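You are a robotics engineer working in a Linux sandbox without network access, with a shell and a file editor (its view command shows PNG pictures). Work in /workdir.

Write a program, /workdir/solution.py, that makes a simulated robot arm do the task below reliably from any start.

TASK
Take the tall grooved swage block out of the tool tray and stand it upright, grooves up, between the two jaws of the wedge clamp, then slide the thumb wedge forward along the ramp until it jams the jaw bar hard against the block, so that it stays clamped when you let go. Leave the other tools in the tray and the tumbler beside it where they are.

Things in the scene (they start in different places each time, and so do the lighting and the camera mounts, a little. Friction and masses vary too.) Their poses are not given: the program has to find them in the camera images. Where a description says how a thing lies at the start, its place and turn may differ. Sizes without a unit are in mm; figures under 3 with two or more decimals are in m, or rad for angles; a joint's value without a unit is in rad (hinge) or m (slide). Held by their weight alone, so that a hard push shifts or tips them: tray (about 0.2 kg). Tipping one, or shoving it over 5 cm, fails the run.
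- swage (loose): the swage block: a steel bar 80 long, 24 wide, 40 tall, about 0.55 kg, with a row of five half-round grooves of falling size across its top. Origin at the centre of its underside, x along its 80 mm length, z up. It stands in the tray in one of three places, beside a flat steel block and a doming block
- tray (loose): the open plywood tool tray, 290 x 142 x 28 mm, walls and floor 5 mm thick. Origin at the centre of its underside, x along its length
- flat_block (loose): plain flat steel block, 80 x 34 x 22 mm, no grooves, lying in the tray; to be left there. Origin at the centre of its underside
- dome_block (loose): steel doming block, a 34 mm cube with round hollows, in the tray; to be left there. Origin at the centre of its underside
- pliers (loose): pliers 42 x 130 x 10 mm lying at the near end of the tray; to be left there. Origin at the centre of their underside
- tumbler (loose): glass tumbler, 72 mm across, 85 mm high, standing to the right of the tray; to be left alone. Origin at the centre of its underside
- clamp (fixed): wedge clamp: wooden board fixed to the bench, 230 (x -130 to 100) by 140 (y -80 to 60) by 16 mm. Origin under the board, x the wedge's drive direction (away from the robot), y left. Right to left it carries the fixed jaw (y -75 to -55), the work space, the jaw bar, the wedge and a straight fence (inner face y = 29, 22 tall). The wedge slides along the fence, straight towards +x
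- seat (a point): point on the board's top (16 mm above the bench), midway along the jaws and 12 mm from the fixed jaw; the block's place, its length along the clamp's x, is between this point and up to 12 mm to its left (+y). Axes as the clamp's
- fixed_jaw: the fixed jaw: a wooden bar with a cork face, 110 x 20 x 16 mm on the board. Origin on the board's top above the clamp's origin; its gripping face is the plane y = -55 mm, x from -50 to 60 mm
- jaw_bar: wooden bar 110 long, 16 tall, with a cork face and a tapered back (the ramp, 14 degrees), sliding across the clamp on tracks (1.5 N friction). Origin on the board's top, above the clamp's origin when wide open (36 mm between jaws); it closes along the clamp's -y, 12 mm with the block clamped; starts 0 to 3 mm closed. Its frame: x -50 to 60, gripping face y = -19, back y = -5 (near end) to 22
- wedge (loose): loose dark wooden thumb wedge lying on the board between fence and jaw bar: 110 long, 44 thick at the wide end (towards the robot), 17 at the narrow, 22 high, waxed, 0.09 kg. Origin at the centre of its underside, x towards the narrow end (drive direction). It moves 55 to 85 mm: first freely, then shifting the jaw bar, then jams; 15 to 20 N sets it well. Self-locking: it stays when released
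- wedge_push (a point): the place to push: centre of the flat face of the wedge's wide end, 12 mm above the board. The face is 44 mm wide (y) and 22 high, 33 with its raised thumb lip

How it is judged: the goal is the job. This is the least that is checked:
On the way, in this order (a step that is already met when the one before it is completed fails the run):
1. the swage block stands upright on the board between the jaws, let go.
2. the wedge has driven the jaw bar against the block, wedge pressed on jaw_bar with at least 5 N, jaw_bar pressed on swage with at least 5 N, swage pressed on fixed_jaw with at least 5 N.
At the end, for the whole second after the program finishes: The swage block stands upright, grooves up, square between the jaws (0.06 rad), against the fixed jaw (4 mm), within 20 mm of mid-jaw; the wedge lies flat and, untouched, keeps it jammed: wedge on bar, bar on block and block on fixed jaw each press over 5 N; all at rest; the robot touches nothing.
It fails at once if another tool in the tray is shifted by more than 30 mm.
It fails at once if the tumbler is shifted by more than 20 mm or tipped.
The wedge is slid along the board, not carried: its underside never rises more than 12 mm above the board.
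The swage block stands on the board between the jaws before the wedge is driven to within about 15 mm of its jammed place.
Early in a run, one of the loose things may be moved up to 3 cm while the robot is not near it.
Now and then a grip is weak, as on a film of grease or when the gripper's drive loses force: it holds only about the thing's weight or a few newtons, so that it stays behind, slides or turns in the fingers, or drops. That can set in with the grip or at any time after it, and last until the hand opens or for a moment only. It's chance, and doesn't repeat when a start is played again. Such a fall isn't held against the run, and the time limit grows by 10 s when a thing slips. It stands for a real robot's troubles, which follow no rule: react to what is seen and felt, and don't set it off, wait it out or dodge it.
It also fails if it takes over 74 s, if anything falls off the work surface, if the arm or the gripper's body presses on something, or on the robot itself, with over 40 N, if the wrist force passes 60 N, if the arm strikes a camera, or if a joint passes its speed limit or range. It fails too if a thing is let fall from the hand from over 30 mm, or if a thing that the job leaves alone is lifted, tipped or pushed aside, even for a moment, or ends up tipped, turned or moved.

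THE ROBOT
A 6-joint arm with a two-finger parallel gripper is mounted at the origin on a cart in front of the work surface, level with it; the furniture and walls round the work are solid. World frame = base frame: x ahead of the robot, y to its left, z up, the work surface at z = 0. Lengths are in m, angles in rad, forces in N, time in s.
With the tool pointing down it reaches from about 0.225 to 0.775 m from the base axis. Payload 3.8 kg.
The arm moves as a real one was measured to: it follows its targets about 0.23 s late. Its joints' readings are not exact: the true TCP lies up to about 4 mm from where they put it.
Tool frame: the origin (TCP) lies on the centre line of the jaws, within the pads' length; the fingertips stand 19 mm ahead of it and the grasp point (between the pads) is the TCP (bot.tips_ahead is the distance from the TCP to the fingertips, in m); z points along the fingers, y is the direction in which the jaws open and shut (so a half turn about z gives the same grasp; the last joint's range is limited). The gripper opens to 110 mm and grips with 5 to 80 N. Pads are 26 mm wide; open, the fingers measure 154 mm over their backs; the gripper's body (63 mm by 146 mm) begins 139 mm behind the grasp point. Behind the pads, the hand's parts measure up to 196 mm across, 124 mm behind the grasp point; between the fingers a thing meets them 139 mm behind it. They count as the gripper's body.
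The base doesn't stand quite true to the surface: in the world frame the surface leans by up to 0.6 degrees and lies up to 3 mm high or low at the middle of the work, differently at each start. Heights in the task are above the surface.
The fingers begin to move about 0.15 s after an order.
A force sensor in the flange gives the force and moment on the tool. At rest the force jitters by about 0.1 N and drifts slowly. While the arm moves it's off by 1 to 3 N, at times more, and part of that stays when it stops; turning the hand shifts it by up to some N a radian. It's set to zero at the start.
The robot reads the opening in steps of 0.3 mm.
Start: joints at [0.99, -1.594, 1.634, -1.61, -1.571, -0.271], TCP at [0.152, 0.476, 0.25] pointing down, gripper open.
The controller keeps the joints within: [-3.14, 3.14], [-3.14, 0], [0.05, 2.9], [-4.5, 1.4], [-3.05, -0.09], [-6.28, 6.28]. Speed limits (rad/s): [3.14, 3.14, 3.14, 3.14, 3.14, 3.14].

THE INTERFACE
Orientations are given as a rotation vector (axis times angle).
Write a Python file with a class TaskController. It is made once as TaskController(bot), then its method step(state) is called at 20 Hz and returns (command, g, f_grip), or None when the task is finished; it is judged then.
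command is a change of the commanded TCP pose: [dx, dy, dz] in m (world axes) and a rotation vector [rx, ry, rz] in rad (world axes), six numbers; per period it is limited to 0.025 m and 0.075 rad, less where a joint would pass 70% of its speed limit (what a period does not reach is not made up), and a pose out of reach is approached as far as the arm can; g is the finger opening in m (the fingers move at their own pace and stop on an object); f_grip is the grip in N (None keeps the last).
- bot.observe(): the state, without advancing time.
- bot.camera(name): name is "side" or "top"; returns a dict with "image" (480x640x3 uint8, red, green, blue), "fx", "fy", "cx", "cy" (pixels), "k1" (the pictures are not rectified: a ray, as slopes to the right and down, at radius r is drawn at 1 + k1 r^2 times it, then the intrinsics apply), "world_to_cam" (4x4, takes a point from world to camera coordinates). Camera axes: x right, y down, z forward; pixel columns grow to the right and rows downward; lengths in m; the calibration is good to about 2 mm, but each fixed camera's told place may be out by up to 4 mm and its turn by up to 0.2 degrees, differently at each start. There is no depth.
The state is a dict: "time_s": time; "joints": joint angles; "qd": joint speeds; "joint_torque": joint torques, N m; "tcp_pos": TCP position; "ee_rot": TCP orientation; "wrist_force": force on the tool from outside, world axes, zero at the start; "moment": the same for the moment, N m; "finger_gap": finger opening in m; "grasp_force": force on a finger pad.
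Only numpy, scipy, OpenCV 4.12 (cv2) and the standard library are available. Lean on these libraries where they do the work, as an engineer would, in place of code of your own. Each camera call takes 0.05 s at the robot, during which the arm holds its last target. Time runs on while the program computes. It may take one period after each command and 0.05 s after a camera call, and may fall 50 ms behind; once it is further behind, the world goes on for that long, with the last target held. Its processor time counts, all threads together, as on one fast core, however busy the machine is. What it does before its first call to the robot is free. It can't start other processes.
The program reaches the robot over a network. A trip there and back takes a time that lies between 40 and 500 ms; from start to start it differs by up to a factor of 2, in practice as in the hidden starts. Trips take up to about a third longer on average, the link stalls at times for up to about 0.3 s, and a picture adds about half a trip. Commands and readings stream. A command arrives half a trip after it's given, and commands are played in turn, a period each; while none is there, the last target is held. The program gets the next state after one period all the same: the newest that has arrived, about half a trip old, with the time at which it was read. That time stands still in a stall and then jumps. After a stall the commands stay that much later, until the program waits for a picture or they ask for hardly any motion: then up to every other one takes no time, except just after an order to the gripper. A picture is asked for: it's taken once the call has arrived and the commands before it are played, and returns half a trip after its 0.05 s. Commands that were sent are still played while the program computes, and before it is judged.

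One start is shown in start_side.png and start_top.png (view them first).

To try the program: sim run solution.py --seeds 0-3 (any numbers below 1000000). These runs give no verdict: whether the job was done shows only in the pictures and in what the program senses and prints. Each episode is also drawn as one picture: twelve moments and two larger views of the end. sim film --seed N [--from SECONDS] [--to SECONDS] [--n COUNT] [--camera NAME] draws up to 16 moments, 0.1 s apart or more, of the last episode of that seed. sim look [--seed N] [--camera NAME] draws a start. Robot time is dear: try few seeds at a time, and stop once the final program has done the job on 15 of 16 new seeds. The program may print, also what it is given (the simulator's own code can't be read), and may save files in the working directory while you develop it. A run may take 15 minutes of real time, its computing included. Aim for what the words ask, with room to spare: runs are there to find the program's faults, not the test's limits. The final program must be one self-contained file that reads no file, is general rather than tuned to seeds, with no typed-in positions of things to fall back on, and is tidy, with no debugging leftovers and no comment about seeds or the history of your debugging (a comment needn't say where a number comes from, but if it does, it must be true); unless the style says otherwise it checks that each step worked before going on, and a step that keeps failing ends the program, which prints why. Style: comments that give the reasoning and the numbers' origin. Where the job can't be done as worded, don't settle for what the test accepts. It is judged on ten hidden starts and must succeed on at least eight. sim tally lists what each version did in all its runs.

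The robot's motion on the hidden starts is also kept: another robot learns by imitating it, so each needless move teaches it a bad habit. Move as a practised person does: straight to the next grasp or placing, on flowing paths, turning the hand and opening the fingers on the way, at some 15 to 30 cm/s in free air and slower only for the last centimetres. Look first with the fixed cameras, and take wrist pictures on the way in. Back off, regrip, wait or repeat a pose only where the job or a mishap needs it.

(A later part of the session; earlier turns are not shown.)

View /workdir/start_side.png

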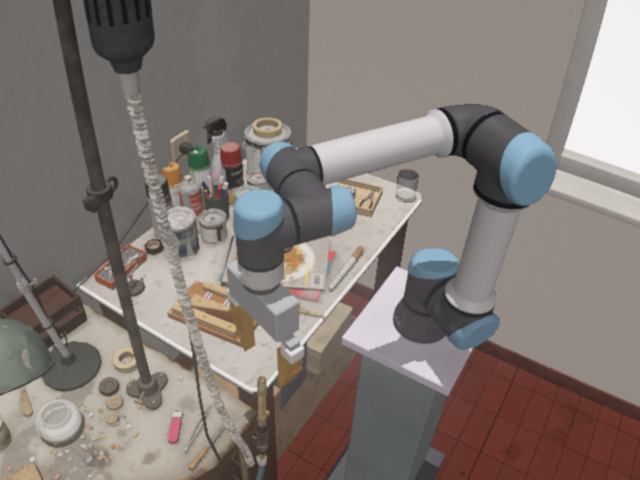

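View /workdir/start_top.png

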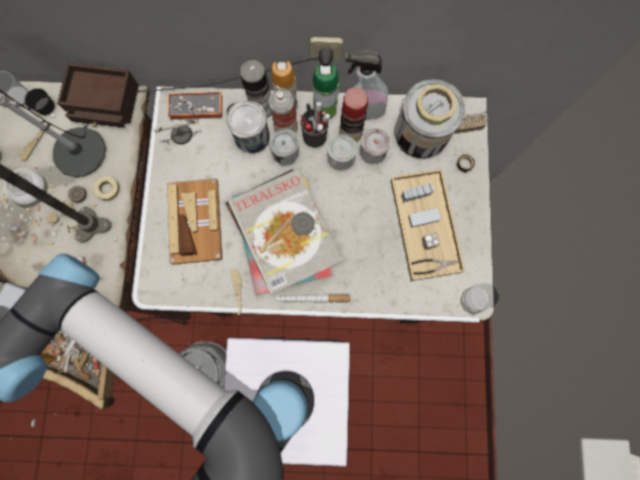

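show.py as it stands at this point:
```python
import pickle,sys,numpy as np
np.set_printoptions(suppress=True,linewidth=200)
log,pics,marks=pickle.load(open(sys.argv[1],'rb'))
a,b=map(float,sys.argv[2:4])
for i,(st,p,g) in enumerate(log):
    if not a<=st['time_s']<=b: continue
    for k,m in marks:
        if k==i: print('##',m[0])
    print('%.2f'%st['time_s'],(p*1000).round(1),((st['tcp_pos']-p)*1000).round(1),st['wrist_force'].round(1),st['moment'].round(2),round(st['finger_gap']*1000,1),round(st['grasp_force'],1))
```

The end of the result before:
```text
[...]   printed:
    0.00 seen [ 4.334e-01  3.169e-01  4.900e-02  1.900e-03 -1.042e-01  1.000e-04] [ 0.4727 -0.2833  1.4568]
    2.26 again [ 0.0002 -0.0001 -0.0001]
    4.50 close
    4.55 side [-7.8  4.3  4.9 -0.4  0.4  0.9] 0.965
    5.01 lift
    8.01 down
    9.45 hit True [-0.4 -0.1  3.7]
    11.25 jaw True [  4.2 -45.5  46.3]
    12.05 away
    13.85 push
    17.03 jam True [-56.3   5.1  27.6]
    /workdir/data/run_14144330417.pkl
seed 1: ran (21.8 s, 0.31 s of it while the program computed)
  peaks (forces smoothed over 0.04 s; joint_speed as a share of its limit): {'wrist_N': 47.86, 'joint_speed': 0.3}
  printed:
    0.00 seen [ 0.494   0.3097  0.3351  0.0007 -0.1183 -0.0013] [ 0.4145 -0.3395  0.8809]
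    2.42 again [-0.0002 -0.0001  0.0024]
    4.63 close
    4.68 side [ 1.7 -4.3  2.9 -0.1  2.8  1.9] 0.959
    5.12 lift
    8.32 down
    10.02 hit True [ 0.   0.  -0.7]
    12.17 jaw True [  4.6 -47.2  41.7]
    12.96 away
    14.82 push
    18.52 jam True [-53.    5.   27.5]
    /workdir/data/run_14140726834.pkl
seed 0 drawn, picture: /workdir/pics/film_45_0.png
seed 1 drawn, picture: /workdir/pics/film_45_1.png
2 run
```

```bash
cd /workdir; python3 show.py data/run_14144330417.pkl 4.2 18.2
```

View /workdir/pics/film_45_0.png

```text
4.20 [ 472.9 -283.4   49.2] [ 0.   0.4 27.7] [-2.1  0.2  0.3] [ 0.01  0.1  -0.01] 50.1 0.0
4.25 [ 472.9 -283.4   46.8] [ 0.1  0.2 24.9] [-1.8 -0.2  0.4] [-0.01  0.06 -0.  ] 50.1 0.0
4.30 [ 472.9 -283.4   46. ] [ 0.1  0.1 21.1] [-2.   0.2 -0.7] [ 0.01  0.09 -0.  ] 50.1 0.0
4.35 [ 472.9 -283.4   46. ] [ 0.1  0.  16.8] [-2.8 -0.4 -1.3] [-0.01  0.11 -0.01] 50.1 0.0
4.40 [ 472.9 -283.4   46. ] [ 0.1  0.  13. ] [-3.2  0.5 -0.4] [-0.    0.1  -0.01] 50.1 0.0
4.45 [ 472.9 -283.4   46. ] [0.  0.  9.6] [-2.   0.5 -0.8] [-0.    0.08 -0.01] 50.1 0.0
## close
4.50 [ 472.9 -283.4   46. ] [-0.   0.   6.7] [-2.2  0.1 -0.2] [-0.01  0.09  0.  ] 50.1 0.0
## side
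4.55 [ 472.9 -283.4   46. ] [0.  0.  4.6] [-2.2  0.7 -0.2] [0.   0.09 0.  ] 50.1 0.0
4.86 [ 472.9 -283.4   46. ] [ 0.  -0.   0.4] [-3.5  1.1  3.9] [ 0.34  0.47 -0.03] 21.7 49.9
4.90 [ 472.9 -283.4   46. ] [ 0.  -0.   0.4] [-3.9  1.7  5. ] [ 0.46  0.62 -0.03] 21.7 49.9
4.96 [ 472.9 -283.4   46. ] [ 0.1 -0.   0.4] [-4.5  2.1  6. ] [ 0.61  0.79 -0.03] 21.7 49.9
## lift
5.01 [ 472.9 -283.4   46.9] [ 0.1 -0.1 -0.5] [-4.7  2.2  6.6] [ 0.65  0.86 -0.03] 21.7 49.9
5.06 [ 472.9 -283.4   49.4] [ 0.1 -0.1 -3. ] [-4.9  2.4  6.8] [ 0.7   0.9  -0.03] 21.7 49.9
5.11 [ 472.9 -283.2   53.7] [ 0.1 -0.3 -7.3] [-5.1  2.3  7.4] [ 0.73  0.95 -0.02] 21.7 49.9
5.16 [ 472.8 -282.5   59.7] [  0.1  -1.  -13.2] [-4.5  1.5  4.7] [ 0.49  0.65 -0.02] 21.7 49.9
5.21 [ 472.7 -281.    67.2] [  0.2  -2.4 -20.7] [-1.9 -0.7 -4.6] [-0.17 -0.11 -0.02] 21.7 49.9
5.26 [ 472.6 -278.    76.1] [  0.1  -5.1 -29.2] [-2.6 -0.  -6.5] [ 0.05  0.12 -0.01] 21.7 49.9
5.31 [ 472.2 -272.9   85.1] [  0.3  -9.9 -36.7] [-1.8  0.2 -7.8] [ 0.02  0.08 -0.01] 21.7 49.9
5.36 [ 471.8 -265.8   93. ] [  0.7 -16.9 -41.8] [-2.6  0.4 -6.6] [-0.03  0.09 -0.01] 21.7 49.9
5.41 [ 471.2 -256.6   99.3] [  1.2 -25.5 -44. ] [-2.8  0.3 -7.5] [-0.07  0.1  -0.01] 21.7 49.9
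5.46 [ 470.5 -245.7  103.8] [  1.9 -35.3 -43.1] [-2.9 -0.6 -6.8] [-0.12  0.07 -0.02] 21.7 49.9
5.50 [ 469.7 -233.6  106.5] [  2.7 -45.9 -40.8] [-2.9 -1.1 -7.1] [-0.2   0.07 -0.  ] 21.7 49.9
5.56 [ 468.9 -220.8  108.2] [  3.4 -55.1 -34.7] [-2.4 -0.8 -5.5] [-0.25  0.08 -0.01] 21.7 49.9
5.61 [ 468.1 -207.6  109.5] [  4.  -63.6 -29.1] [-2.4 -0.6 -5.4] [-0.27  0.06 -0.01] 21.7 49.9
5.66 [ 467.2 -194.1  110.6] [  4.6 -70.7 -23.8] [-1.6 -1.2 -5. ] [-0.29  0.04 -0.  ] 21.7 49.9
5.71 [ 466.4 -180.3  111.5] [  5.1 -76.4 -19.1] [-1.1 -2.  -4.5] [-0.25  0.04 -0.01] 21.7 49.9
5.76 [ 465.5 -166.4  112.3] [  5.5 -81.  -15.2] [-2.2 -1.1 -5.2] [-0.17  0.08  0.01] 21.7 49.9
5.81 [ 464.6 -152.3  113. ] [  5.9 -84.5 -12.1] [-1.5 -0.3 -5.1] [-0.12  0.06 -0.  ] 21.7 49.9
5.86 [ 463.7 -138.1  113.6] [  6.2 -87.2  -9.8] [-1.2 -1.1 -5.2] [-0.11  0.03  0.  ] 21.7 49.9
5.91 [ 462.8 -123.8  114.1] [  6.4 -89.4  -8. ] [-1.  -0.9 -4.9] [-0.07  0.04  0.  ] 21.7 49.9
5.96 [ 461.9 -109.3  114.6] [  6.6 -91.   -6.6] [-0.5 -0.5 -4.6] [-0.09  0.03 -0.  ] 21.7 49.9
6.01 [460.9 -94.8 115.1] [  6.8 -92.4  -5.6] [-0.6  0.5 -5.3] [-0.04  0.02  0.01] 21.7 49.9
6.06 [460.  -80.3 115.4] [  6.9 -93.5  -4.8] [ 0.3  0.1 -5.8] [-0.02  0.   -0.  ] 21.7 49.9
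6.11 [459.1 -65.6 115.8] [  7.  -94.3  -4.1] [-0.  -0.  -5.3] [-0.02  0.   -0.01] 21.7 49.9
6.16 [458.2 -50.9 116.1] [  7.1 -95.1  -3.6] [-0.7 -0.1 -5.6] [-0.02  0.01 -0.01] 21.7 49.9
6.21 [457.2 -36.2 116.4] [  7.2 -95.7  -3.2] [-0.1 -1.3 -5.5] [-0.04 -0.04 -0.  ] 21.7 49.9
6.26 [456.3 -21.5 116.7] [  7.3 -96.1  -2.9] [ 0.  -1.3 -5.7] [-0.01 -0.04 -0.  ] 21.7 49.9
6.31 [455.4  -6.7 116.9] [  7.4 -96.6  -2.6] [ 0.2 -1.3 -5.7] [-0.   -0.06  0.  ] 21.7 49.9
6.36 [454.4   8.1 117.1] [  7.4 -96.9  -2.4] [ 1.7 -1.4 -5.6] [-0.03 -0.08  0.  ] 21.7 49.9
6.41 [453.5  22.9 117.3] [  7.5 -97.2  -2.2] [ 1.9 -1.1 -5.9] [-0.03 -0.07  0.01] 21.7 49.9
6.46 [452.5  37.7 117.5] [  7.5 -97.4  -2. ] [ 2.3 -1.2 -6.2] [-0.02 -0.1   0.01] 21.7 49.9
6.51 [451.6  52.5 117.6] [  7.6 -97.6  -1.8] [ 1.2 -1.7 -6.3] [-0.02 -0.11  0.  ] 21.7 49.9
6.56 [450.7  67.3 117.6] [  7.6 -97.8  -1.6] [ 1.6 -2.9 -6.3] [-0.04 -0.11  0.  ] 21.7 49.9
6.61 [449.7  82.1 117.6] [  7.6 -97.8  -1.3] [ 3.2 -1.7 -6.1] [-0.03 -0.14  0.02] 21.7 49.9
6.66 [448.8  96.8 117.5] [  7.6 -97.8  -0.9] [ 5.7 -1.4 -5.8] [-0.03 -0.16  0.03] 21.7 49.9
6.71 [447.9 111.4 117.2] [  7.6 -97.7  -0.5] [ 5.8 -2.1 -4.9] [-0.06 -0.17  0.04] 21.7 49.9
6.76 [446.9 125.9 116.9] [  7.6 -97.5   0. ] [ 4.2 -2.7 -5.6] [-0.07 -0.15  0.02] 21.7 49.9
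6.81 [446.  140.2 116.4] [  7.6 -97.1   0.6] [ 5.6 -3.6 -6. ] [-0.07 -0.19  0.03] 21.7 49.9
6.86 [445.1 154.4 115.8] [  7.6 -96.6   1.3] [ 6.  -3.2 -4.5] [-0.07 -0.19  0.05] 21.7 49.9
6.91 [444.3 168.3 115. ] [  7.5 -95.9   2. ] [ 4.9 -2.7 -5.1] [-0.09 -0.21  0.03] 21.7 49.9
6.96 [443.4 182.  114. ] [  7.4 -94.9   2.9] [ 5.5 -4.2 -5.5] [-0.1  -0.22  0.03] 21.7 49.9
7.01 [442.5 195.3 112.8] [  7.4 -93.7   3.9] [ 6.5 -4.6 -5.4] [-0.11 -0.25  0.05] 21.7 49.9
7.06 [441.7 208.3 111.4] [  7.3 -92.3   5.1] [ 6.2 -4.2 -5. ] [-0.1  -0.23  0.06] 21.7 49.9
7.11 [440.9 220.8 109.7] [  7.1 -90.5   6.3] [ 6.7 -4.  -5.1] [-0.12 -0.25  0.06] 21.7 49.9
7.16 [440.2 232.7 107.6] [  7.  -88.3   7.8] [ 8.1 -3.8 -3.9] [-0.13 -0.27  0.06] 21.7 49.9
7.21 [439.5 243.9 105.2] [  6.8 -85.6   9.4] [ 7.1 -5.2 -5.6] [-0.12 -0.26  0.06] 21.7 49.9
7.26 [438.8 254.3 102.4] [  6.5 -82.4  11.4] [ 7.4 -4.7 -5.8] [-0.14 -0.27  0.06] 21.7 49.9
7.31 [438.2 263.7  98.9] [  6.2 -78.4  13.7] [ 8.2 -5.8 -5.6] [-0.14 -0.29  0.08] 21.7 49.9
7.36 [437.7 271.4  94.9] [  5.8 -73.2  16.4] [ 8.3 -6.1 -5. ] [-0.12 -0.28  0.07] 21.7 49.9
7.41 [437.4 276.8  90.5] [  5.3 -66.   19.2] [ 7.8 -5.9 -5.3] [-0.13 -0.29  0.08] 21.7 49.9
7.46 [437.2 279.8  86.2] [  4.7 -57.1  21.5] [ 8.1 -5.7 -5.2] [-0.12 -0.3   0.08] 21.7 49.9
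7.51 [437.1 280.8  82.8] [  3.9 -46.8  22.6] [ 8.2 -6.3 -5.7] [-0.07 -0.31  0.08] 21.7 49.9
7.56 [437.1 281.   81. ] [  3.1 -36.5  21.7] [ 8.9 -6.5 -5.3] [-0.04 -0.3   0.1 ] 21.7 49.9
7.61 [437.1 281.   81. ] [  2.4 -27.4  18.5] [ 8.2 -6.9 -5.9] [ 0.01 -0.29  0.09] 21.7 49.9
7.66 [437.1 281.   81. ] [  1.7 -19.7  14.9] [ 8.4 -7.3 -5.7] [ 0.04 -0.3   0.1 ] 21.7 49.9
7.71 [437.1 281.   81. ] [  1.1 -13.8  11.3] [ 8.4 -6.6 -6.4] [ 0.02 -0.29  0.1 ] 21.7 49.9
7.76 [437.1 281.   81. ] [ 0.6 -9.5  8. ] [ 8.8 -7.3 -5.8] [-0.05 -0.3   0.11] 21.7 49.9
7.81 [437.1 281.   81. ] [ 0.2 -6.4  5.4] [ 9.2 -8.1 -6.5] [-0.13 -0.3   0.1 ] 21.7 49.9
7.86 [437.1 281.   81. ] [ 0.  -4.3  3.5] [ 9.4 -8.6 -5.3] [-0.19 -0.32  0.1 ] 21.7 49.9
7.91 [437.1 281.   81. ] [-0.1 -2.9  2.2] [ 9.1 -8.1 -5.7] [-0.21 -0.32  0.11] 21.7 49.9
7.96 [437.1 281.   81. ] [-0.2 -2.   1.3] [ 8.4 -9.  -6. ] [-0.24 -0.3   0.1 ] 21.7 49.9
## down
8.01 [437.1 281.   80.3] [-0.3 -1.3  1.4] [ 8.6 -9.1 -5.6] [-0.26 -0.31  0.11] 21.7 49.9
8.20 [437.1 281.   79.3] [-0.4 -0.4  1.5] [ 9.1 -9.  -5.5] [-0.29 -0.31  0.1 ] 21.7 49.9
8.25 [437.1 281.   78.3] [-0.4 -0.3  2.4] [ 8.9 -9.2 -5.2] [-0.3  -0.32  0.1 ] 21.7 49.9
8.30 [437.1 281.   77.3] [-0.4 -0.2  3.3] [ 9.  -9.1 -5.3] [-0.3  -0.31  0.11] 21.7 49.9
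8.34 [437.1 281.   76.3] [-0.3 -0.2  4.1] [ 8.6 -9.2 -4.7] [-0.32 -0.32  0.1 ] 21.7 49.9
8.40 [437.1 281.   75.4] [-0.3 -0.1  4.7] [ 8.5 -9.2 -5. ] [-0.3  -0.31  0.1 ] 21.7 49.9
8.45 [437.1 281.   74.4] [-0.3 -0.1  5.2] [ 8.6 -8.9 -4.8] [-0.3  -0.31  0.09] 21.7 49.9
8.50 [437.1 281.   73.4] [-0.3 -0.1  5.5] [ 9.2 -8.8 -5.3] [-0.3  -0.33  0.11] 21.7 49.9
8.55 [437.1 281.   72.4] [-0.4 -0.1  5.7] [ 8.8 -8.8 -5.5] [-0.29 -0.31  0.1 ] 21.7 49.9
8.60 [437.1 281.   71.4] [-0.4 -0.1  5.8] [ 9.  -9.3 -5.7] [-0.31 -0.32  0.1 ] 21.7 49.9
8.65 [437.1 281.   70.4] [-0.4 -0.1  5.9] [ 8.7 -9.6 -5.6] [-0.3  -0.33  0.1 ] 21.7 49.9
8.70 [437.1 281.   69.4] [-0.4 -0.1  6. ] [ 8.6 -9.1 -5.3] [-0.29 -0.32  0.1 ] 21.7 49.9
8.75 [437.1 281.   68.4] [-0.4 -0.1  6. ] [ 9.1 -8.7 -5.7] [-0.29 -0.33  0.1 ] 21.7 49.9
8.80 [437.1 281.   67.4] [-0.4 -0.1  6.1] [ 9.1 -8.8 -5.7] [-0.29 -0.33  0.1 ] 21.7 49.9
8.85 [437.1 281.   66.5] [-0.4 -0.1  6.1] [ 8.6 -8.6 -5.7] [-0.29 -0.32  0.1 ] 21.7 49.9
8.90 [437.1 281.   65.5] [-0.4 -0.1  6.1] [ 8.6 -9.  -5.8] [-0.29 -0.32  0.09] 21.7 49.9
8.95 [437.1 281.   64.5] [-0.4 -0.1  6.1] [ 7.9 -9.3 -5.5] [-0.32 -0.31  0.1 ] 21.7 49.9
8.99 [437.1 281.   63.5] [-0.4 -0.1  6.3] [ 8.5 -9.4 -4.9] [-0.31 -0.31  0.1 ] 21.7 49.9
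9.05 [437.1 281.   62.5] [-0.4 -0.1  6.1] [ 8.  -9.7 -5.8] [-0.31 -0.29  0.09] 21.7 49.9
9.10 [437.1 281.   61.5] [-0.4 -0.1  6.1] [ 8.2 -9.2 -5.7] [-0.31 -0.3   0.1 ] 21.7 49.9
9.15 [437.1 281.   60.5] [-0.4 -0.1  6.1] [ 8.8 -9.  -5.4] [-0.3  -0.31  0.1 ] 21.7 49.9
9.20 [437.1 281.   59.5] [-0.4 -0.1  6.1] [ 8.8 -9.4 -5.3] [-0.31 -0.32  0.11] 21.7 49.9
9.25 [437.1 281.   58.6] [-0.4 -0.1  6.1] [ 8.6 -9.1 -5. ] [-0.3 -0.3  0.1] 21.7 49.9
9.30 [437.1 281.   57.6] [-0.4 -0.1  6.1] [ 8.9 -9.1 -5.2] [-0.3  -0.32  0.1 ] 21.7 49.9
9.35 [437.1 281.   56.6] [-0.4 -0.1  6.1] [ 9.5 -8.8 -5.5] [-0.29 -0.34  0.11] 21.7 49.9
9.40 [437.1 281.   55.6] [-0.4 -0.1  6.1] [ 8.7 -9.  -5.6] [-0.29 -0.32  0.11] 21.7 49.9
## hit
9.45 [436.8 280.9  62.7] [ 0.  0. -2.] [  6.9 -10.1   5. ] [-0.74  0.32  0.1 ] 21.7 49.9
9.45 [436.8 280.9  62.7] [ 0.  0. -2.] [  6.9 -10.1   5. ] [-0.74  0.32  0.1 ] 21.7 49.9
9.55 [436.8 280.9  62.7] [ 1.   0.4 -2.5] [  1.7 -11.8  29.1] [-1.13  2.12  0.14] 21.7 50.0
9.60 [436.8 280.9  62.7] [ 1.4  0.5 -2.8] [ -0.3 -12.7  38.2] [-1.35  2.72  0.12] 21.7 50.0
9.65 [436.8 280.9  62.7] [ 1.6  0.6 -2.8] [  0.5 -12.5  35.4] [-1.22  2.37  0.11] 21.7 50.0
9.70 [436.8 280.9  62.7] [ 1.5  0.6 -2.6] [12.2 -8.1  7.5] [ 0.2  -1.37  0.11] 21.7 50.0
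9.75 [436.8 280.9  62.7] [ 0.9  0.3 -2.4] [ 9.7 -9.4 -0.6] [-0.15 -0.67  0.1 ] 21.7 50.0
9.80 [436.8 280.9  62.7] [ 0.2  0.1 -2.2] [ 8.8 -9.3 -5.1] [-0.32 -0.33  0.1 ] 21.7 50.0
9.85 [436.8 280.9  62.7] [-0.2 -0.1 -1.9] [ 9.  -9.2 -5.3] [-0.33 -0.28  0.11] 21.7 50.0
9.90 [436.8 280.9  62.7] [-0.3 -0.1 -1.5] [ 8.7 -9.1 -5.3] [-0.32 -0.31  0.11] 21.7 50.0
9.95 [436.8 280.9  62.7] [-0.3 -0.1 -1.2] [ 8.9 -9.3 -5. ] [-0.31 -0.33  0.11] 21.7 50.0
10.00 [436.8 280.5  62.7] [-0.3  0.2 -0.9] [ 8.8 -9.6 -5.3] [-0.32 -0.31  0.1 ] 21.7 50.0
10.05 [436.8 280.1  62.7] [-0.4  0.6 -0.8] [ 8.5 -9.3 -5.4] [-0.31 -0.31  0.09] 21.7 50.0
10.10 [436.8 279.7  62.7] [-0.4  1.  -0.7] [ 8.7 -9.3 -5.1] [-0.31 -0.32  0.1 ] 21.7 50.0
10.15 [436.8 279.3  62.7] [-0.4  1.4 -0.6] [ 8.9 -9.  -5.4] [-0.3  -0.32  0.11] 21.7 50.0
10.20 [436.8 278.9  62.7] [-0.4  1.7 -0.5] [ 8.8 -9.2 -5.4] [-0.29 -0.32  0.11] 21.7 50.0
10.25 [436.9 278.6  62.7] [-0.5  1.9 -0.5] [ 8.6 -9.1 -5.2] [-0.28 -0.33  0.11] 21.7 50.0
10.30 [436.9 278.2  62.7] [-0.5  2.1 -0.5] [ 9.  -9.4 -5.3] [-0.3  -0.33  0.1 ] 21.7 50.0
10.35 [436.9 277.8  62.7] [-0.5  2.3 -0.5] [ 8.9 -9.4 -5.5] [-0.31 -0.32  0.1 ] 21.7 50.0
10.40 [436.9 277.4  62.7] [-0.5  2.3 -0.5] [ 8.8 -8.9 -5.4] [-0.3  -0.33  0.1 ] 21.7 50.0
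10.45 [436.9 277.   62.7] [-0.5  2.4 -0.5] [ 8.8 -8.6 -5.7] [-0.28 -0.33  0.1 ] 21.7 50.0
10.50 [437.  276.6  62.7] [-0.5  2.4 -0.5] [ 8.9 -8.6 -5.4] [-0.29 -0.32  0.09] 21.7 50.0
10.55 [437.  276.2  62.7] [-0.5  2.5 -0.5] [ 8.8 -8.6 -5.6] [-0.28 -0.31  0.1 ] 21.7 50.0
10.60 [437.  275.8  62.7] [-0.5  2.5 -0.5] [ 9.1 -8.7 -5.3] [-0.29 -0.32  0.1 ] 21.7 50.0
10.65 [437.  275.4  62.7] [-0.5  2.5 -0.4] [ 9.1 -8.9 -5.3] [-0.3  -0.32  0.1 ] 21.7 50.0
10.70 [437.  275.   62.7] [-0.5  2.5 -0.5] [ 9.3 -8.7 -5.3] [-0.28 -0.32  0.11] 21.7 50.0
10.75 [437.1 274.6  62.7] [-0.5  2.5 -0.4] [ 8.6 -8.7 -5.3] [-0.29 -0.32  0.1 ] 21.7 50.0
10.80 [437.1 274.2  62.7] [-0.5  2.5 -0.5] [ 8.6 -8.8 -5.4] [-0.29 -0.32  0.11] 21.7 50.0
10.85 [437.1 273.8  62.7] [-0.5  2.5 -0.5] [ 8.6 -8.6 -5.3] [-0.29 -0.31  0.1 ] 21.7 50.0
10.90 [437.1 273.4  62.7] [-0.5  2.5 -0.4] [ 8.9 -8.4 -5.3] [-0.27 -0.32  0.11] 21.7 50.0
10.95 [437.1 273.   62.7] [-0.5  2.5 -0.5] [ 8.9 -8.5 -5.8] [-0.28 -0.33  0.11] 21.7 50.0
11.00 [437.2 272.6  62.7] [-0.5  2.5 -0.4] [ 9.1 -8.4 -6.2] [-0.26 -0.33  0.1 ] 21.7 50.0
11.05 [437.2 272.3  62.7] [-0.5  2.5 -0.4] [ 9.1 -8.5 -5.9] [-0.27 -0.32  0.11] 21.7 50.0
11.10 [437.2 271.9  62.7] [-0.5  2.5 -0.4] [ 8.6 -9.  -6.1] [-0.29 -0.31  0.11] 21.7 50.0
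11.15 [437.2 271.5  62.7] [-0.5  2.5 -0.4] [ 8.4 -8.7 -6.4] [-0.28 -0.3   0.09] 21.7 50.0
11.20 [437.2 271.1  62.7] [-0.5  2.5 -0.5] [ 8.4 -8.6 -6.4] [-0.26 -0.31  0.12] 21.7 50.0
## jaw
11.25 [436.5 277.4  60.8] [ 0.2 -4.   1.5] [ 8.3 -6.2 -6.6] [ 0.67 -0.29  0.2 ] 21.7 50.0
11.30 [436.5 277.4  60.8] [ 0.2 -4.2  1.5] [ 7.6 -4.7 -6.1] [ 1.18 -0.12  0.25] 21.7 50.0
11.35 [436.5 277.4  60.8] [ 0.2 -4.4  1.6] [ 7.2 -2.8 -6.1] [ 1.76 -0.02  0.27] 21.7 50.0
11.40 [436.5 277.4  60.8] [ 0.1 -4.3  1.5] [ 7.  -4.1 -5.1] [1.47 0.04 0.27] 21.7 50.0
11.45 [436.5 277.4  60.8] [ 0.1 -3.9  1.2] [ 8.4 -8.3 -6.3] [-0.06 -0.35  0.12] 21.7 50.0
11.50 [436.5 277.4  60.8] [ 0.  -3.3  0.7] [ 8.3 -8.9 -6.8] [-0.32 -0.31  0.09] 21.7 50.0
11.55 [436.5 277.4  60.8] [-0.1 -2.4  0.4] [ 8.8 -8.4 -6. ] [-0.25 -0.31  0.1 ] 21.7 50.0
11.60 [436.5 277.4  60.8] [-0.2 -1.7  0.1] [ 8.5 -8.6 -5.7] [-0.26 -0.31  0.1 ] 21.7 50.0
11.65 [436.5 277.4  60.8] [-0.3 -1.2 -0.1] [ 8.7 -8.6 -5.4] [-0.26 -0.31  0.1 ] 21.7 50.0
11.70 [436.5 277.4  60.8] [-0.3 -0.8 -0.2] [ 8.7 -9.  -5.7] [-0.27 -0.31  0.1 ] 21.7 50.0
11.75 [436.5 277.4  60.8] [-0.3 -0.6 -0.3] [ 9.  -9.5 -4.6] [-0.35 -0.32  0.09] 21.7 50.0
11.80 [436.5 277.4  60.8] [-0.3 -0.4 -0.3] [ 9.2 -9.2 -4.3] [-0.37 -0.34  0.1 ] 21.7 50.0
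11.85 [436.5 277.4  60.8] [-0.3 -0.3 -0.3] [ 8.9 -9.5 -4.1] [-0.39 -0.35  0.1 ] 21.7 50.0
11.90 [436.5 277.4  60.8] [-0.2 -0.3 -0.3] [ 9.3 -9.5 -4.2] [-0.4  -0.34  0.11] 21.7 50.0
11.95 [436.5 277.4  60.8] [-0.1 -0.1 -0.1] [ 9.8 -9.  -0.6] [-0.28 -0.36  0.1 ] 28.4 0.0
12.00 [436.5 277.4  60.8] [ 0.  -0.1  0. ] [ 9.3 -9.1 -0.4] [-0.3  -0.31  0.1 ] 36.0 0.0
## away
12.05 [436.5 277.4  61.7] [ 0.  -0.  -0.9] [ 9.1 -9.2 -0.5] [-0.31 -0.31  0.1 ] 38.6 0.0
12.09 [436.4 277.4  64.2] [ 0.1 -0.  -3.4] [ 9.4 -9.1 -0.3] [-0.31 -0.32  0.1 ] 39.4 0.0
12.14 [436.2 277.5  68.4] [ 0.4 -0.1 -7.6] [ 9.3 -9.1 -0.6] [-0.3  -0.32  0.11] 39.7 0.0
12.20 [435.3 277.7  74.3] [  1.2  -0.4 -13.5] [ 9.3 -9.1 -0.4] [-0.31 -0.32  0.11] 39.9 0.0
12.25 [433.5 278.3  81.4] [  3.   -0.9 -20.4] [ 9.1 -8.8 -0.6] [-0.29 -0.31  0.11] 39.9 0.0
12.30 [430.5 279.1  88.3] [  5.9  -1.8 -26.5] [ 8.6 -8.6 -1.2] [-0.29 -0.3   0.1 ] 39.9 0.0
12.35 [426.4 280.3  94.6] [  9.9  -2.9 -31.3] [ 8.9 -8.4 -0.8] [-0.29 -0.31  0.11] 39.9 0.0
12.40 [421.1 281.9 100.2] [ 14.9  -4.4 -34.2] [ 8.2 -8.8 -1.8] [-0.32 -0.33  0.1 ] 39.9 0.0
12.45 [414.7 283.7 104.7] [ 20.7  -6.1 -35. ] [ 8.5 -8.9 -0.8] [-0.31 -0.36  0.11] 39.9 0.0
12.50 [407.5 285.8 108.3] [ 26.8  -7.8 -33.9] [ 9.9 -8.4 -0.9] [-0.32 -0.41  0.1 ] 39.9 0.0
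12.55 [399.6 288.1 110.9] [ 32.8  -9.5 -31.2] [ 9.5 -8.4  0.1] [-0.32 -0.4   0.11] 39.9 0.0
12.60 [391.3 290.5 112.6] [ 38.4 -11.  -27.4] [10.  -8.4 -0. ] [-0.34 -0.41  0.1 ] 39.9 0.0
12.65 [382.5 293.  113.6] [ 43.5 -12.4 -23.1] [ 9.9 -8.9  0. ] [-0.33 -0.42  0.11] 39.9 0.0
12.70 [373.4 295.7 114. ] [ 48.  -13.7 -18.4] [ 9.6 -9.7 -0. ] [-0.32 -0.41  0.1 ] 33.1 0.0
12.75 [364.  298.4 113.7] [ 51.9 -14.7 -13.7] [ 8.7 -9.1  1. ] [-0.32 -0.39  0.11] 17.2 0.0
12.80 [354.3 301.2 112.8] [ 55.1 -15.6  -9.1] [ 9.6 -8.7 -0.1] [-0.32 -0.41  0.11] 6.0 0.0
12.85 [344.6 304.1 110.9] [ 57.9 -16.4  -4.1] [ 8.8 -9.1  0.5] [-0.33 -0.37  0.11] 2.1 0.0
12.90 [335.  306.8 107.7] [ 59.7 -16.8   1.4] [ 9.1 -9.2 -0.3] [-0.33 -0.36  0.11] 0.8 0.0
12.95 [326.1 309.4 103.2] [ 60.4 -17.    7.5] [  9.5 -10.    0.7] [-0.33 -0.37  0.11] 0.5 0.0
13.00 [318.4 311.6  97.4] [ 59.6 -16.7  14.2] [ 9.8 -9.3  0.7] [-0.31 -0.36  0.11] 0.5 0.0
13.05 [312.1 313.5  90.5] [ 56.9 -15.8  21.2] [ 9.7 -9.3  0.7] [-0.31 -0.35  0.11] 0.5 0.0
13.10 [307.5 314.8  83.2] [ 52.4 -14.5  27.8] [ 9.3 -8.1 -0.3] [-0.29 -0.31  0.1 ] 0.5 0.0
13.15 [304.2 315.8  75.9] [ 46.5 -12.7  33.4] [ 9.9 -9.   0.2] [-0.28 -0.29  0.11] 0.5 0.0
13.20 [302.1 316.4  68.9] [ 39.9 -10.7  37.5] [ 8.5 -9.2  1. ] [-0.31 -0.24  0.1 ] 0.5 0.0
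13.25 [300.7 316.8  62.5] [33.  -8.7 39.9] [ 8.2 -8.7  0. ] [-0.28 -0.19  0.11] 0.5 0.0
13.30 [299.9 317.   56.8] [26.5 -6.9 40.8] [ 8.9 -9.1 -0.1] [-0.28 -0.19  0.11] 0.5 0.0
13.35 [299.5 317.1  51.6] [20.6 -5.2 40.3] [ 9.1 -8.8  0.8] [-0.28 -0.19  0.11] 0.5 0.0
13.40 [299.3 317.2  47.4] [15.6 -3.8 38.4] [ 7.7 -8.5  0. ] [-0.27 -0.16  0.09] 0.5 0.0
13.45 [299.2 317.2  44.9] [11.5 -2.7 34.5] [ 7.9 -8.   1. ] [-0.28 -0.19  0.1 ] 0.5 0.0
13.50 [299.2 317.2  44. ] [ 8.3 -1.9 29.2] [ 8.2 -8.2  0.1] [-0.28 -0.22  0.11] 0.5 0.0
13.55 [299.2 317.2  44. ] [ 5.8 -1.2 23.2] [ 8.4 -8.4 -0.5] [-0.29 -0.24  0.1 ] 0.5 0.0
13.60 [299.2 317.2  44. ] [ 4.  -0.8 17.7] [ 8.7 -9.  -0.6] [-0.3  -0.26  0.12] 0.5 0.0
13.65 [299.2 317.2  44. ] [ 2.7 -0.5 12.8] [ 8.  -9.3 -1.3] [-0.31 -0.25  0.1 ] 0.5 0.0
13.70 [299.2 317.2  44. ] [ 1.8 -0.4  9. ] [ 8.8 -9.1 -0.7] [-0.3  -0.27  0.1 ] 0.5 0.0
13.75 [299.2 317.2  44. ] [ 1.2 -0.3  6.1] [ 9.2 -8.7 -0.5] [-0.3  -0.32  0.11] 0.5 0.0
13.80 [299.2 317.2  44. ] [ 0.7 -0.2  4.1] [ 8.8 -9.2  0.2] [-0.3 -0.3  0.1] 0.5 0.0
## push
13.85 [300.1 317.2  44. ] [-0.4 -0.1  2.8] [ 8.5 -8.7  0.4] [-0.3  -0.28  0.1 ] 0.5 0.0
14.03 [302.7 317.4  44. ] [-3.3 -0.2  0.6] [ 8.3 -8.2  0.3] [-0.29 -0.28  0.09] 0.5 0.0
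14.08 [305.7 317.5  44. ] [-6.4 -0.3  0.4] [ 8.3 -8.4  0.4] [-0.3  -0.28  0.1 ] 0.5 0.0
14.13 [308.6 317.7  44. ] [-9.3 -0.5  0.3] [ 8.3 -8.4  0.1] [-0.29 -0.26  0.1 ] 0.5 0.0
14.18 [311.6 317.8  44. ] [-12.1  -0.6   0.2] [ 8.  -8.4  0.4] [-0.29 -0.25  0.1 ] 0.5 0.0
14.23 [314.6 318.   44. ] [-14.4  -0.7   0.1] [ 7.6 -8.7  0.4] [-0.3  -0.2   0.11] 0.5 0.0
14.28 [317.6 318.1  44. ] [-16.1  -0.8   0.1] [ 8.  -8.9  0. ] [-0.31 -0.23  0.09] 0.5 0.0
14.33 [320.6 318.3  44. ] [-17.4  -0.8   0. ] [ 8.2 -9.1 -0.1] [-0.31 -0.25  0.09] 0.5 0.0
14.38 [323.6 318.4  44. ] [-18.2  -0.9   0. ] [ 8.3 -9.6  0. ] [-0.32 -0.26  0.1 ] 0.5 0.0
14.43 [326.6 318.5  44. ] [-18.8  -0.9   0.1] [ 8.4 -9.4 -0.8] [-0.32 -0.28  0.11] 0.5 0.0
14.48 [329.6 318.7  44. ] [-19.2  -0.9   0. ] [ 8.3 -9.   0.2] [-0.32 -0.28  0.1 ] 0.5 0.0
14.53 [332.6 318.8  44. ] [-19.4  -0.9   0.1] [ 8.5 -9.   0.2] [-0.32 -0.27  0.1 ] 0.5 0.0
14.57 [335.6 319.   44. ] [-20.1  -0.9   0. ] [ 8.6 -9.3 -0.1] [-0.33 -0.32  0.1 ] 0.5 0.0
14.63 [338.6 319.1  44. ] [-19.8  -0.9   0. ] [ 8.5 -9.5 -0.9] [-0.32 -0.28  0.1 ] 0.5 0.0
14.68 [341.6 319.3  44. ] [-19.8  -0.9   0. ] [ 8.1 -8.4 -0.8] [-0.28 -0.23  0.09] 0.5 0.1
14.73 [344.6 319.4  44. ] [-19.9  -0.9   0. ] [ 8.  -9.2 -0.2] [-0.31 -0.21  0.1 ] 0.5 0.1
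14.78 [347.6 319.6  44. ] [-19.9  -0.9   0. ] [ 8.4 -8.8  0.1] [-0.32 -0.23  0.1 ] 0.5 0.1
14.83 [350.6 319.7  44. ] [-19.9  -0.9   0. ] [ 7.9 -9.3 -0.4] [-0.32 -0.22  0.1 ] 0.5 0.1
14.88 [353.5 319.9  44. ] [-19.9  -0.9   0. ] [ 8.2 -9.5 -0.8] [-0.25 -0.17  0.11] 0.5 0.2
14.93 [355.1 319.9  44. ] [-18.6  -0.8  -0. ] [ 6.9 -8.9  0.1] [-0.27  0.24  0.11] 0.5 0.8
14.98 [355.7 320.   44. ] [-16.3  -0.7  -0. ] [ 6.1 -8.6  0.1] [-0.27  0.27  0.11] 0.5 0.9
15.03 [356.3 320.   44. ] [-13.9  -0.6  -0. ] [ 6.6 -9.3  0.5] [-0.27  0.25  0.1 ] 0.5 0.8
15.08 [356.9 320.   44. ] [-11.6  -0.5  -0. ] [ 6.5 -8.3  0.5] [-0.23  0.21  0.12] 0.5 0.8
15.13 [357.5 320.1  44. ] [-9.5 -0.4 -0. ] [ 6.  -8.5  0.2] [-0.2   0.18  0.11] 0.5 0.7
15.18 [358.1 320.1  44. ] [-7.9 -0.3 -0. ] [ 7.1 -8.3  0.4] [-0.16  0.16  0.11] 0.5 0.7
15.23 [358.7 320.1  44. ] [-6.7 -0.2  0. ] [ 7.5 -8.8  0.6] [-0.17  0.18  0.12] 0.5 0.8
15.28 [359.3 320.1  44. ] [-5.9 -0.2 -0. ] [ 7.3 -8.8  0.5] [-0.21  0.2   0.11] 0.5 0.8
15.33 [359.9 320.2  44. ] [-5.3 -0.2 -0. ] [ 6.9 -8.6  0.3] [-0.19  0.21  0.11] 0.5 0.8
15.38 [360.5 320.2  44. ] [-4.9 -0.2 -0. ] [ 6.6 -9.3  0.2] [-0.19  0.22  0.13] 0.5 0.8
15.43 [361.1 320.2  44. ] [-4.7 -0.1 -0. ] [ 6.9 -9.   0.2] [-0.19  0.26  0.11] 0.5 0.9
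15.48 [361.7 320.3  44. ] [-4.5 -0.1 -0.1] [ 5.4 -8.8  1.2] [-0.23  0.52  0.12] 0.5 1.3
15.53 [362.3 320.3  44. ] [-4.5 -0.1 -0.1] [ 5.2 -9.3  0.9] [-0.25  0.65  0.12] 0.5 1.4
15.58 [362.9 320.3  44. ] [-4.4 -0.1 -0.1] [ 5.8 -9.4  1.1] [-0.26  0.64  0.12] 0.5 1.4
15.63 [363.5 320.4  44. ] [-4.4 -0.1 -0.1] [ 6.3 -9.   1. ] [-0.24  0.62  0.12] 0.5 1.4
15.68 [364.1 320.4  44. ] [-4.4 -0.1 -0.1] [ 6.7 -8.6  0.9] [-0.24  0.61  0.13] 0.5 1.4
15.73 [364.7 320.4  44. ] [-4.3 -0.1 -0.1] [ 6.7 -8.5  1.3] [-0.22  0.59  0.13] 0.5 1.4
15.78 [365.3 320.4  44. ] [-4.3 -0.1 -0.1] [ 6.3 -8.4  0.8] [-0.23  0.63  0.12] 0.5 1.4
15.83 [365.9 320.5  44. ] [-4.3 -0.1 -0.1] [ 5.6 -8.5  1. ] [-0.23  0.63  0.1 ] 0.5 1.4
15.88 [366.5 320.5  44. ] [-4.3 -0.1 -0.1] [ 5.7 -8.4  1. ] [-0.22  0.63  0.12] 0.5 1.4
15.93 [367.1 320.5  44. ] [-4.3 -0.1 -0.1] [ 5.7 -7.9  0.9] [-0.2   0.62  0.12] 0.5 1.4
15.98 [367.7 320.6  44. ] [-4.3 -0.1 -0.1] [ 5.7 -7.9  0.9] [-0.19  0.62  0.11] 0.5 1.4
16.03 [368.3 320.6  44. ] [-4.3 -0.1 -0.1] [ 6.  -8.4  1.2] [-0.21  0.61  0.12] 0.5 1.4
16.08 [368.9 320.6  44. ] [-4.3 -0.1 -0.1] [ 5.9 -8.4  1. ] [-0.2   0.62  0.12] 0.5 1.4
16.13 [369.5 320.6  44. ] [-4.3 -0.1 -0.1] [ 5.4 -8.3  1. ] [-0.2   0.62  0.11] 0.5 1.4
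16.18 [370.1 320.7  44. ] [-4.3 -0.1 -0.1] [ 5.7 -8.7  0.9] [-0.2   0.6   0.12] 0.5 1.4
16.23 [370.7 320.7  44. ] [-4.3 -0.1 -0.1] [ 5.6 -8.4  1.2] [-0.21  0.61  0.12] 0.5 1.4
16.28 [371.3 320.7  44. ] [-4.3 -0.1 -0.1] [ 5.3 -8.5  1.1] [-0.21  0.62  0.12] 0.5 1.4
16.33 [371.8 320.8  44. ] [-4.3 -0.1 -0.1] [ 5.1 -8.6  1.5] [-0.19  0.62  0.12] 0.5 1.4
16.38 [372.4 320.8  44. ] [-4.3 -0.1 -0.1] [ 5.  -8.7  1.2] [-0.2   0.62  0.12] 0.5 1.4
16.40 [373.  320.8  44. ] [-4.7 -0.1 -0.1] [ 4.9 -8.9  1. ] [-0.2   0.63  0.12] 0.5 1.4
16.48 [373.6 320.9  44. ] [-4.3 -0.1 -0.1] [ 6.1 -8.5  0.7] [-0.18  0.59  0.12] 0.5 1.4
16.53 [374.2 320.9  44. ] [-4.3 -0.1 -0.1] [ 5.9 -8.5  0.9] [-0.19  0.57  0.11] 0.5 1.3
16.58 [374.8 320.9  44. ] [-4.4 -0.1 -0.1] [ 6.1 -8.4  0.7] [-0.17  0.56  0.12] 0.5 1.3
16.63 [375.4 320.9  44. ] [-4.6 -0.1 -0.1] [ 5.7 -8.2  0.7] [-0.16  0.59  0.12] 0.5 1.4
16.68 [376. 321.  44.] [-4.8 -0.1 -0.1] [ 5.4 -8.2  0.5] [-0.17  0.6   0.11] 0.5 1.4
16.73 [376.6 321.   44. ] [-4.9 -0.1 -0.1] [ 5.7 -8.   0.8] [-0.17  0.6   0.13] 0.5 1.3
16.78 [377.2 321.   44. ] [-5.  -0.1 -0.1] [ 5.6 -8.5  0.3] [-0.17  0.58  0.12] 0.5 1.3
16.83 [377.8 321.1  44. ] [-5.1 -0.1 -0.1] [ 5.9 -8.3  0.4] [-0.16  0.58  0.12] 0.5 1.3
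16.88 [378.4 321.1  44. ] [-5.2 -0.2 -0.1] [ 3.6 -9.2  2. ] [-0.3   1.49  0.14] 0.5 2.8
16.93 [379.  321.1  44. ] [-5.6 -0.2 -0.2] [ -0.5 -10.1   4.8] [-0.53  2.77  0.14] 0.5 4.8
16.98 [379.6 321.1  44. ] [-6.  -0.2 -0.3] [ -4.3 -10.6   7.1] [-0.75  4.    0.15] 0.5 6.7
## jam
17.03 [379.6 321.1  44. ] [-5.8 -0.2 -0.4] [ -8.5 -11.3   9.6] [-0.94  5.25  0.13] 0.5 8.7
17.08 [379.6 321.1  44. ] [-5.7 -0.1 -0.6] [-12.3 -11.7  12.1] [-1.15  6.51  0.14] 0.5 10.7
17.13 [379.6 321.1  44. ] [-5.5 -0.1 -0.7] [-16.7 -12.5  15.5] [-1.44  7.91  0.12] 0.5 12.9
17.18 [379.6 321.1  44. ] [-5.3 -0.1 -0.8] [-20.9 -13.1  16.7] [-1.63  9.21  0.11] 0.5 14.9
17.23 [379.6 321.1  44. ] [-5.2 -0.1 -0.9] [-25.1 -14.1  19.8] [-1.85 10.55  0.11] 0.5 17.0
17.28 [379.6 321.1  44. ] [-5. -0. -1.] [-28.3 -14.5  22.2] [-2.09 11.67  0.11] 0.5 18.8
17.33 [379.6 321.1  44. ] [-5.  -0.  -1.1] [-30.8 -15.   22.9] [-2.19 12.42  0.11] 0.5 20.0
17.38 [379.6 321.1  44. ] [-4.9  0.  -1.1] [-32.6 -15.9  24.9] [-2.38 13.08  0.1 ] 0.5 21.0
17.43 [379.6 321.1  44. ] [-4.8  0.  -1.1] [-33.6 -16.   24.8] [-2.39 13.34  0.1 ] 0.5 21.4
17.48 [379.6 321.1  44. ] [-4.8  0.  -1.2] [-34.8 -16.3  25.5] [-2.5  13.67  0.1 ] 0.5 21.9
17.53 [378.8 321.1  44. ] [-4.   0.1 -1.2] [-35.4 -16.6  25.9] [-2.57 13.89  0.1 ] 0.5 22.3
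17.57 [376.4 321.   44.7] [-1.5  0.2 -1.9] [-35.9 -16.7  25.6] [-2.55 13.92  0.1 ] 0.5 22.3
17.63 [373.  320.8  47. ] [ 1.9  0.4 -4.2] [-35.8 -16.4  25.5] [-2.53 13.98  0.1 ] 0.5 22.4
17.68 [369.7 320.7  51. ] [ 5.1  0.5 -8.2] [-36.2 -16.5  25.7] [-2.55 14.    0.1 ] 0.5 22.4
17.73 [367.1 320.5  55.7] [  7.7   0.7 -12.8] [-34.5 -15.9  24.1] [-2.39 13.52  0.09] 0.5 21.7
17.78 [364.9 320.4  60.8] [  9.7   0.8 -17.9] [-27.8 -13.8  16.8] [-1.71 11.4   0.12] 0.5 18.3
17.83 [363.  320.3  66.3] [ 11.2   0.8 -23.1] [-12.1  -8.4  -4.4] [-0.14  6.4   0.16] 0.5 10.1
17.88 [361.2 320.2  72.1] [ 12.5   0.8 -28.2] [-0.9 -8.5 -7.2] [-0.2   2.91  0.15] 0.5 4.8
17.93 [359.6 320.2  78.3] [ 13.5   0.7 -31.7] [ 9.1 -8.8 -0.4] [-0.33 -0.27  0.11] 0.5 0.2
17.98 [358.2 320.1  84.9] [ 14.1   0.7 -35.6] [ 8.8 -8.8  0.1] [-0.31 -0.37  0.09] 0.5 0.0
18.03 [356.8 320.   91.8] [ 13.1   0.7 -38.4] [ 9.1 -8.9 -0.3] [-0.31 -0.32  0.12] 0.5 0.0
18.08 [355.5 320.   99.1] [ 12.3   0.6 -41.6] [ 9.2 -8.4 -0.8] [-0.29 -0.29  0.09] 0.5 0.0
18.13 [354.2 319.9 106.7] [ 11.5   0.6 -44.6] [ 8.5 -8.7 -1.2] [-0.3  -0.3   0.11] 0.5 0.0
18.18 [353.1 319.8 114.8] [ 10.8   0.6 -47.6] [ 8.1 -9.6 -1.7] [-0.3  -0.28  0.1 ] 0.5 0.0
```

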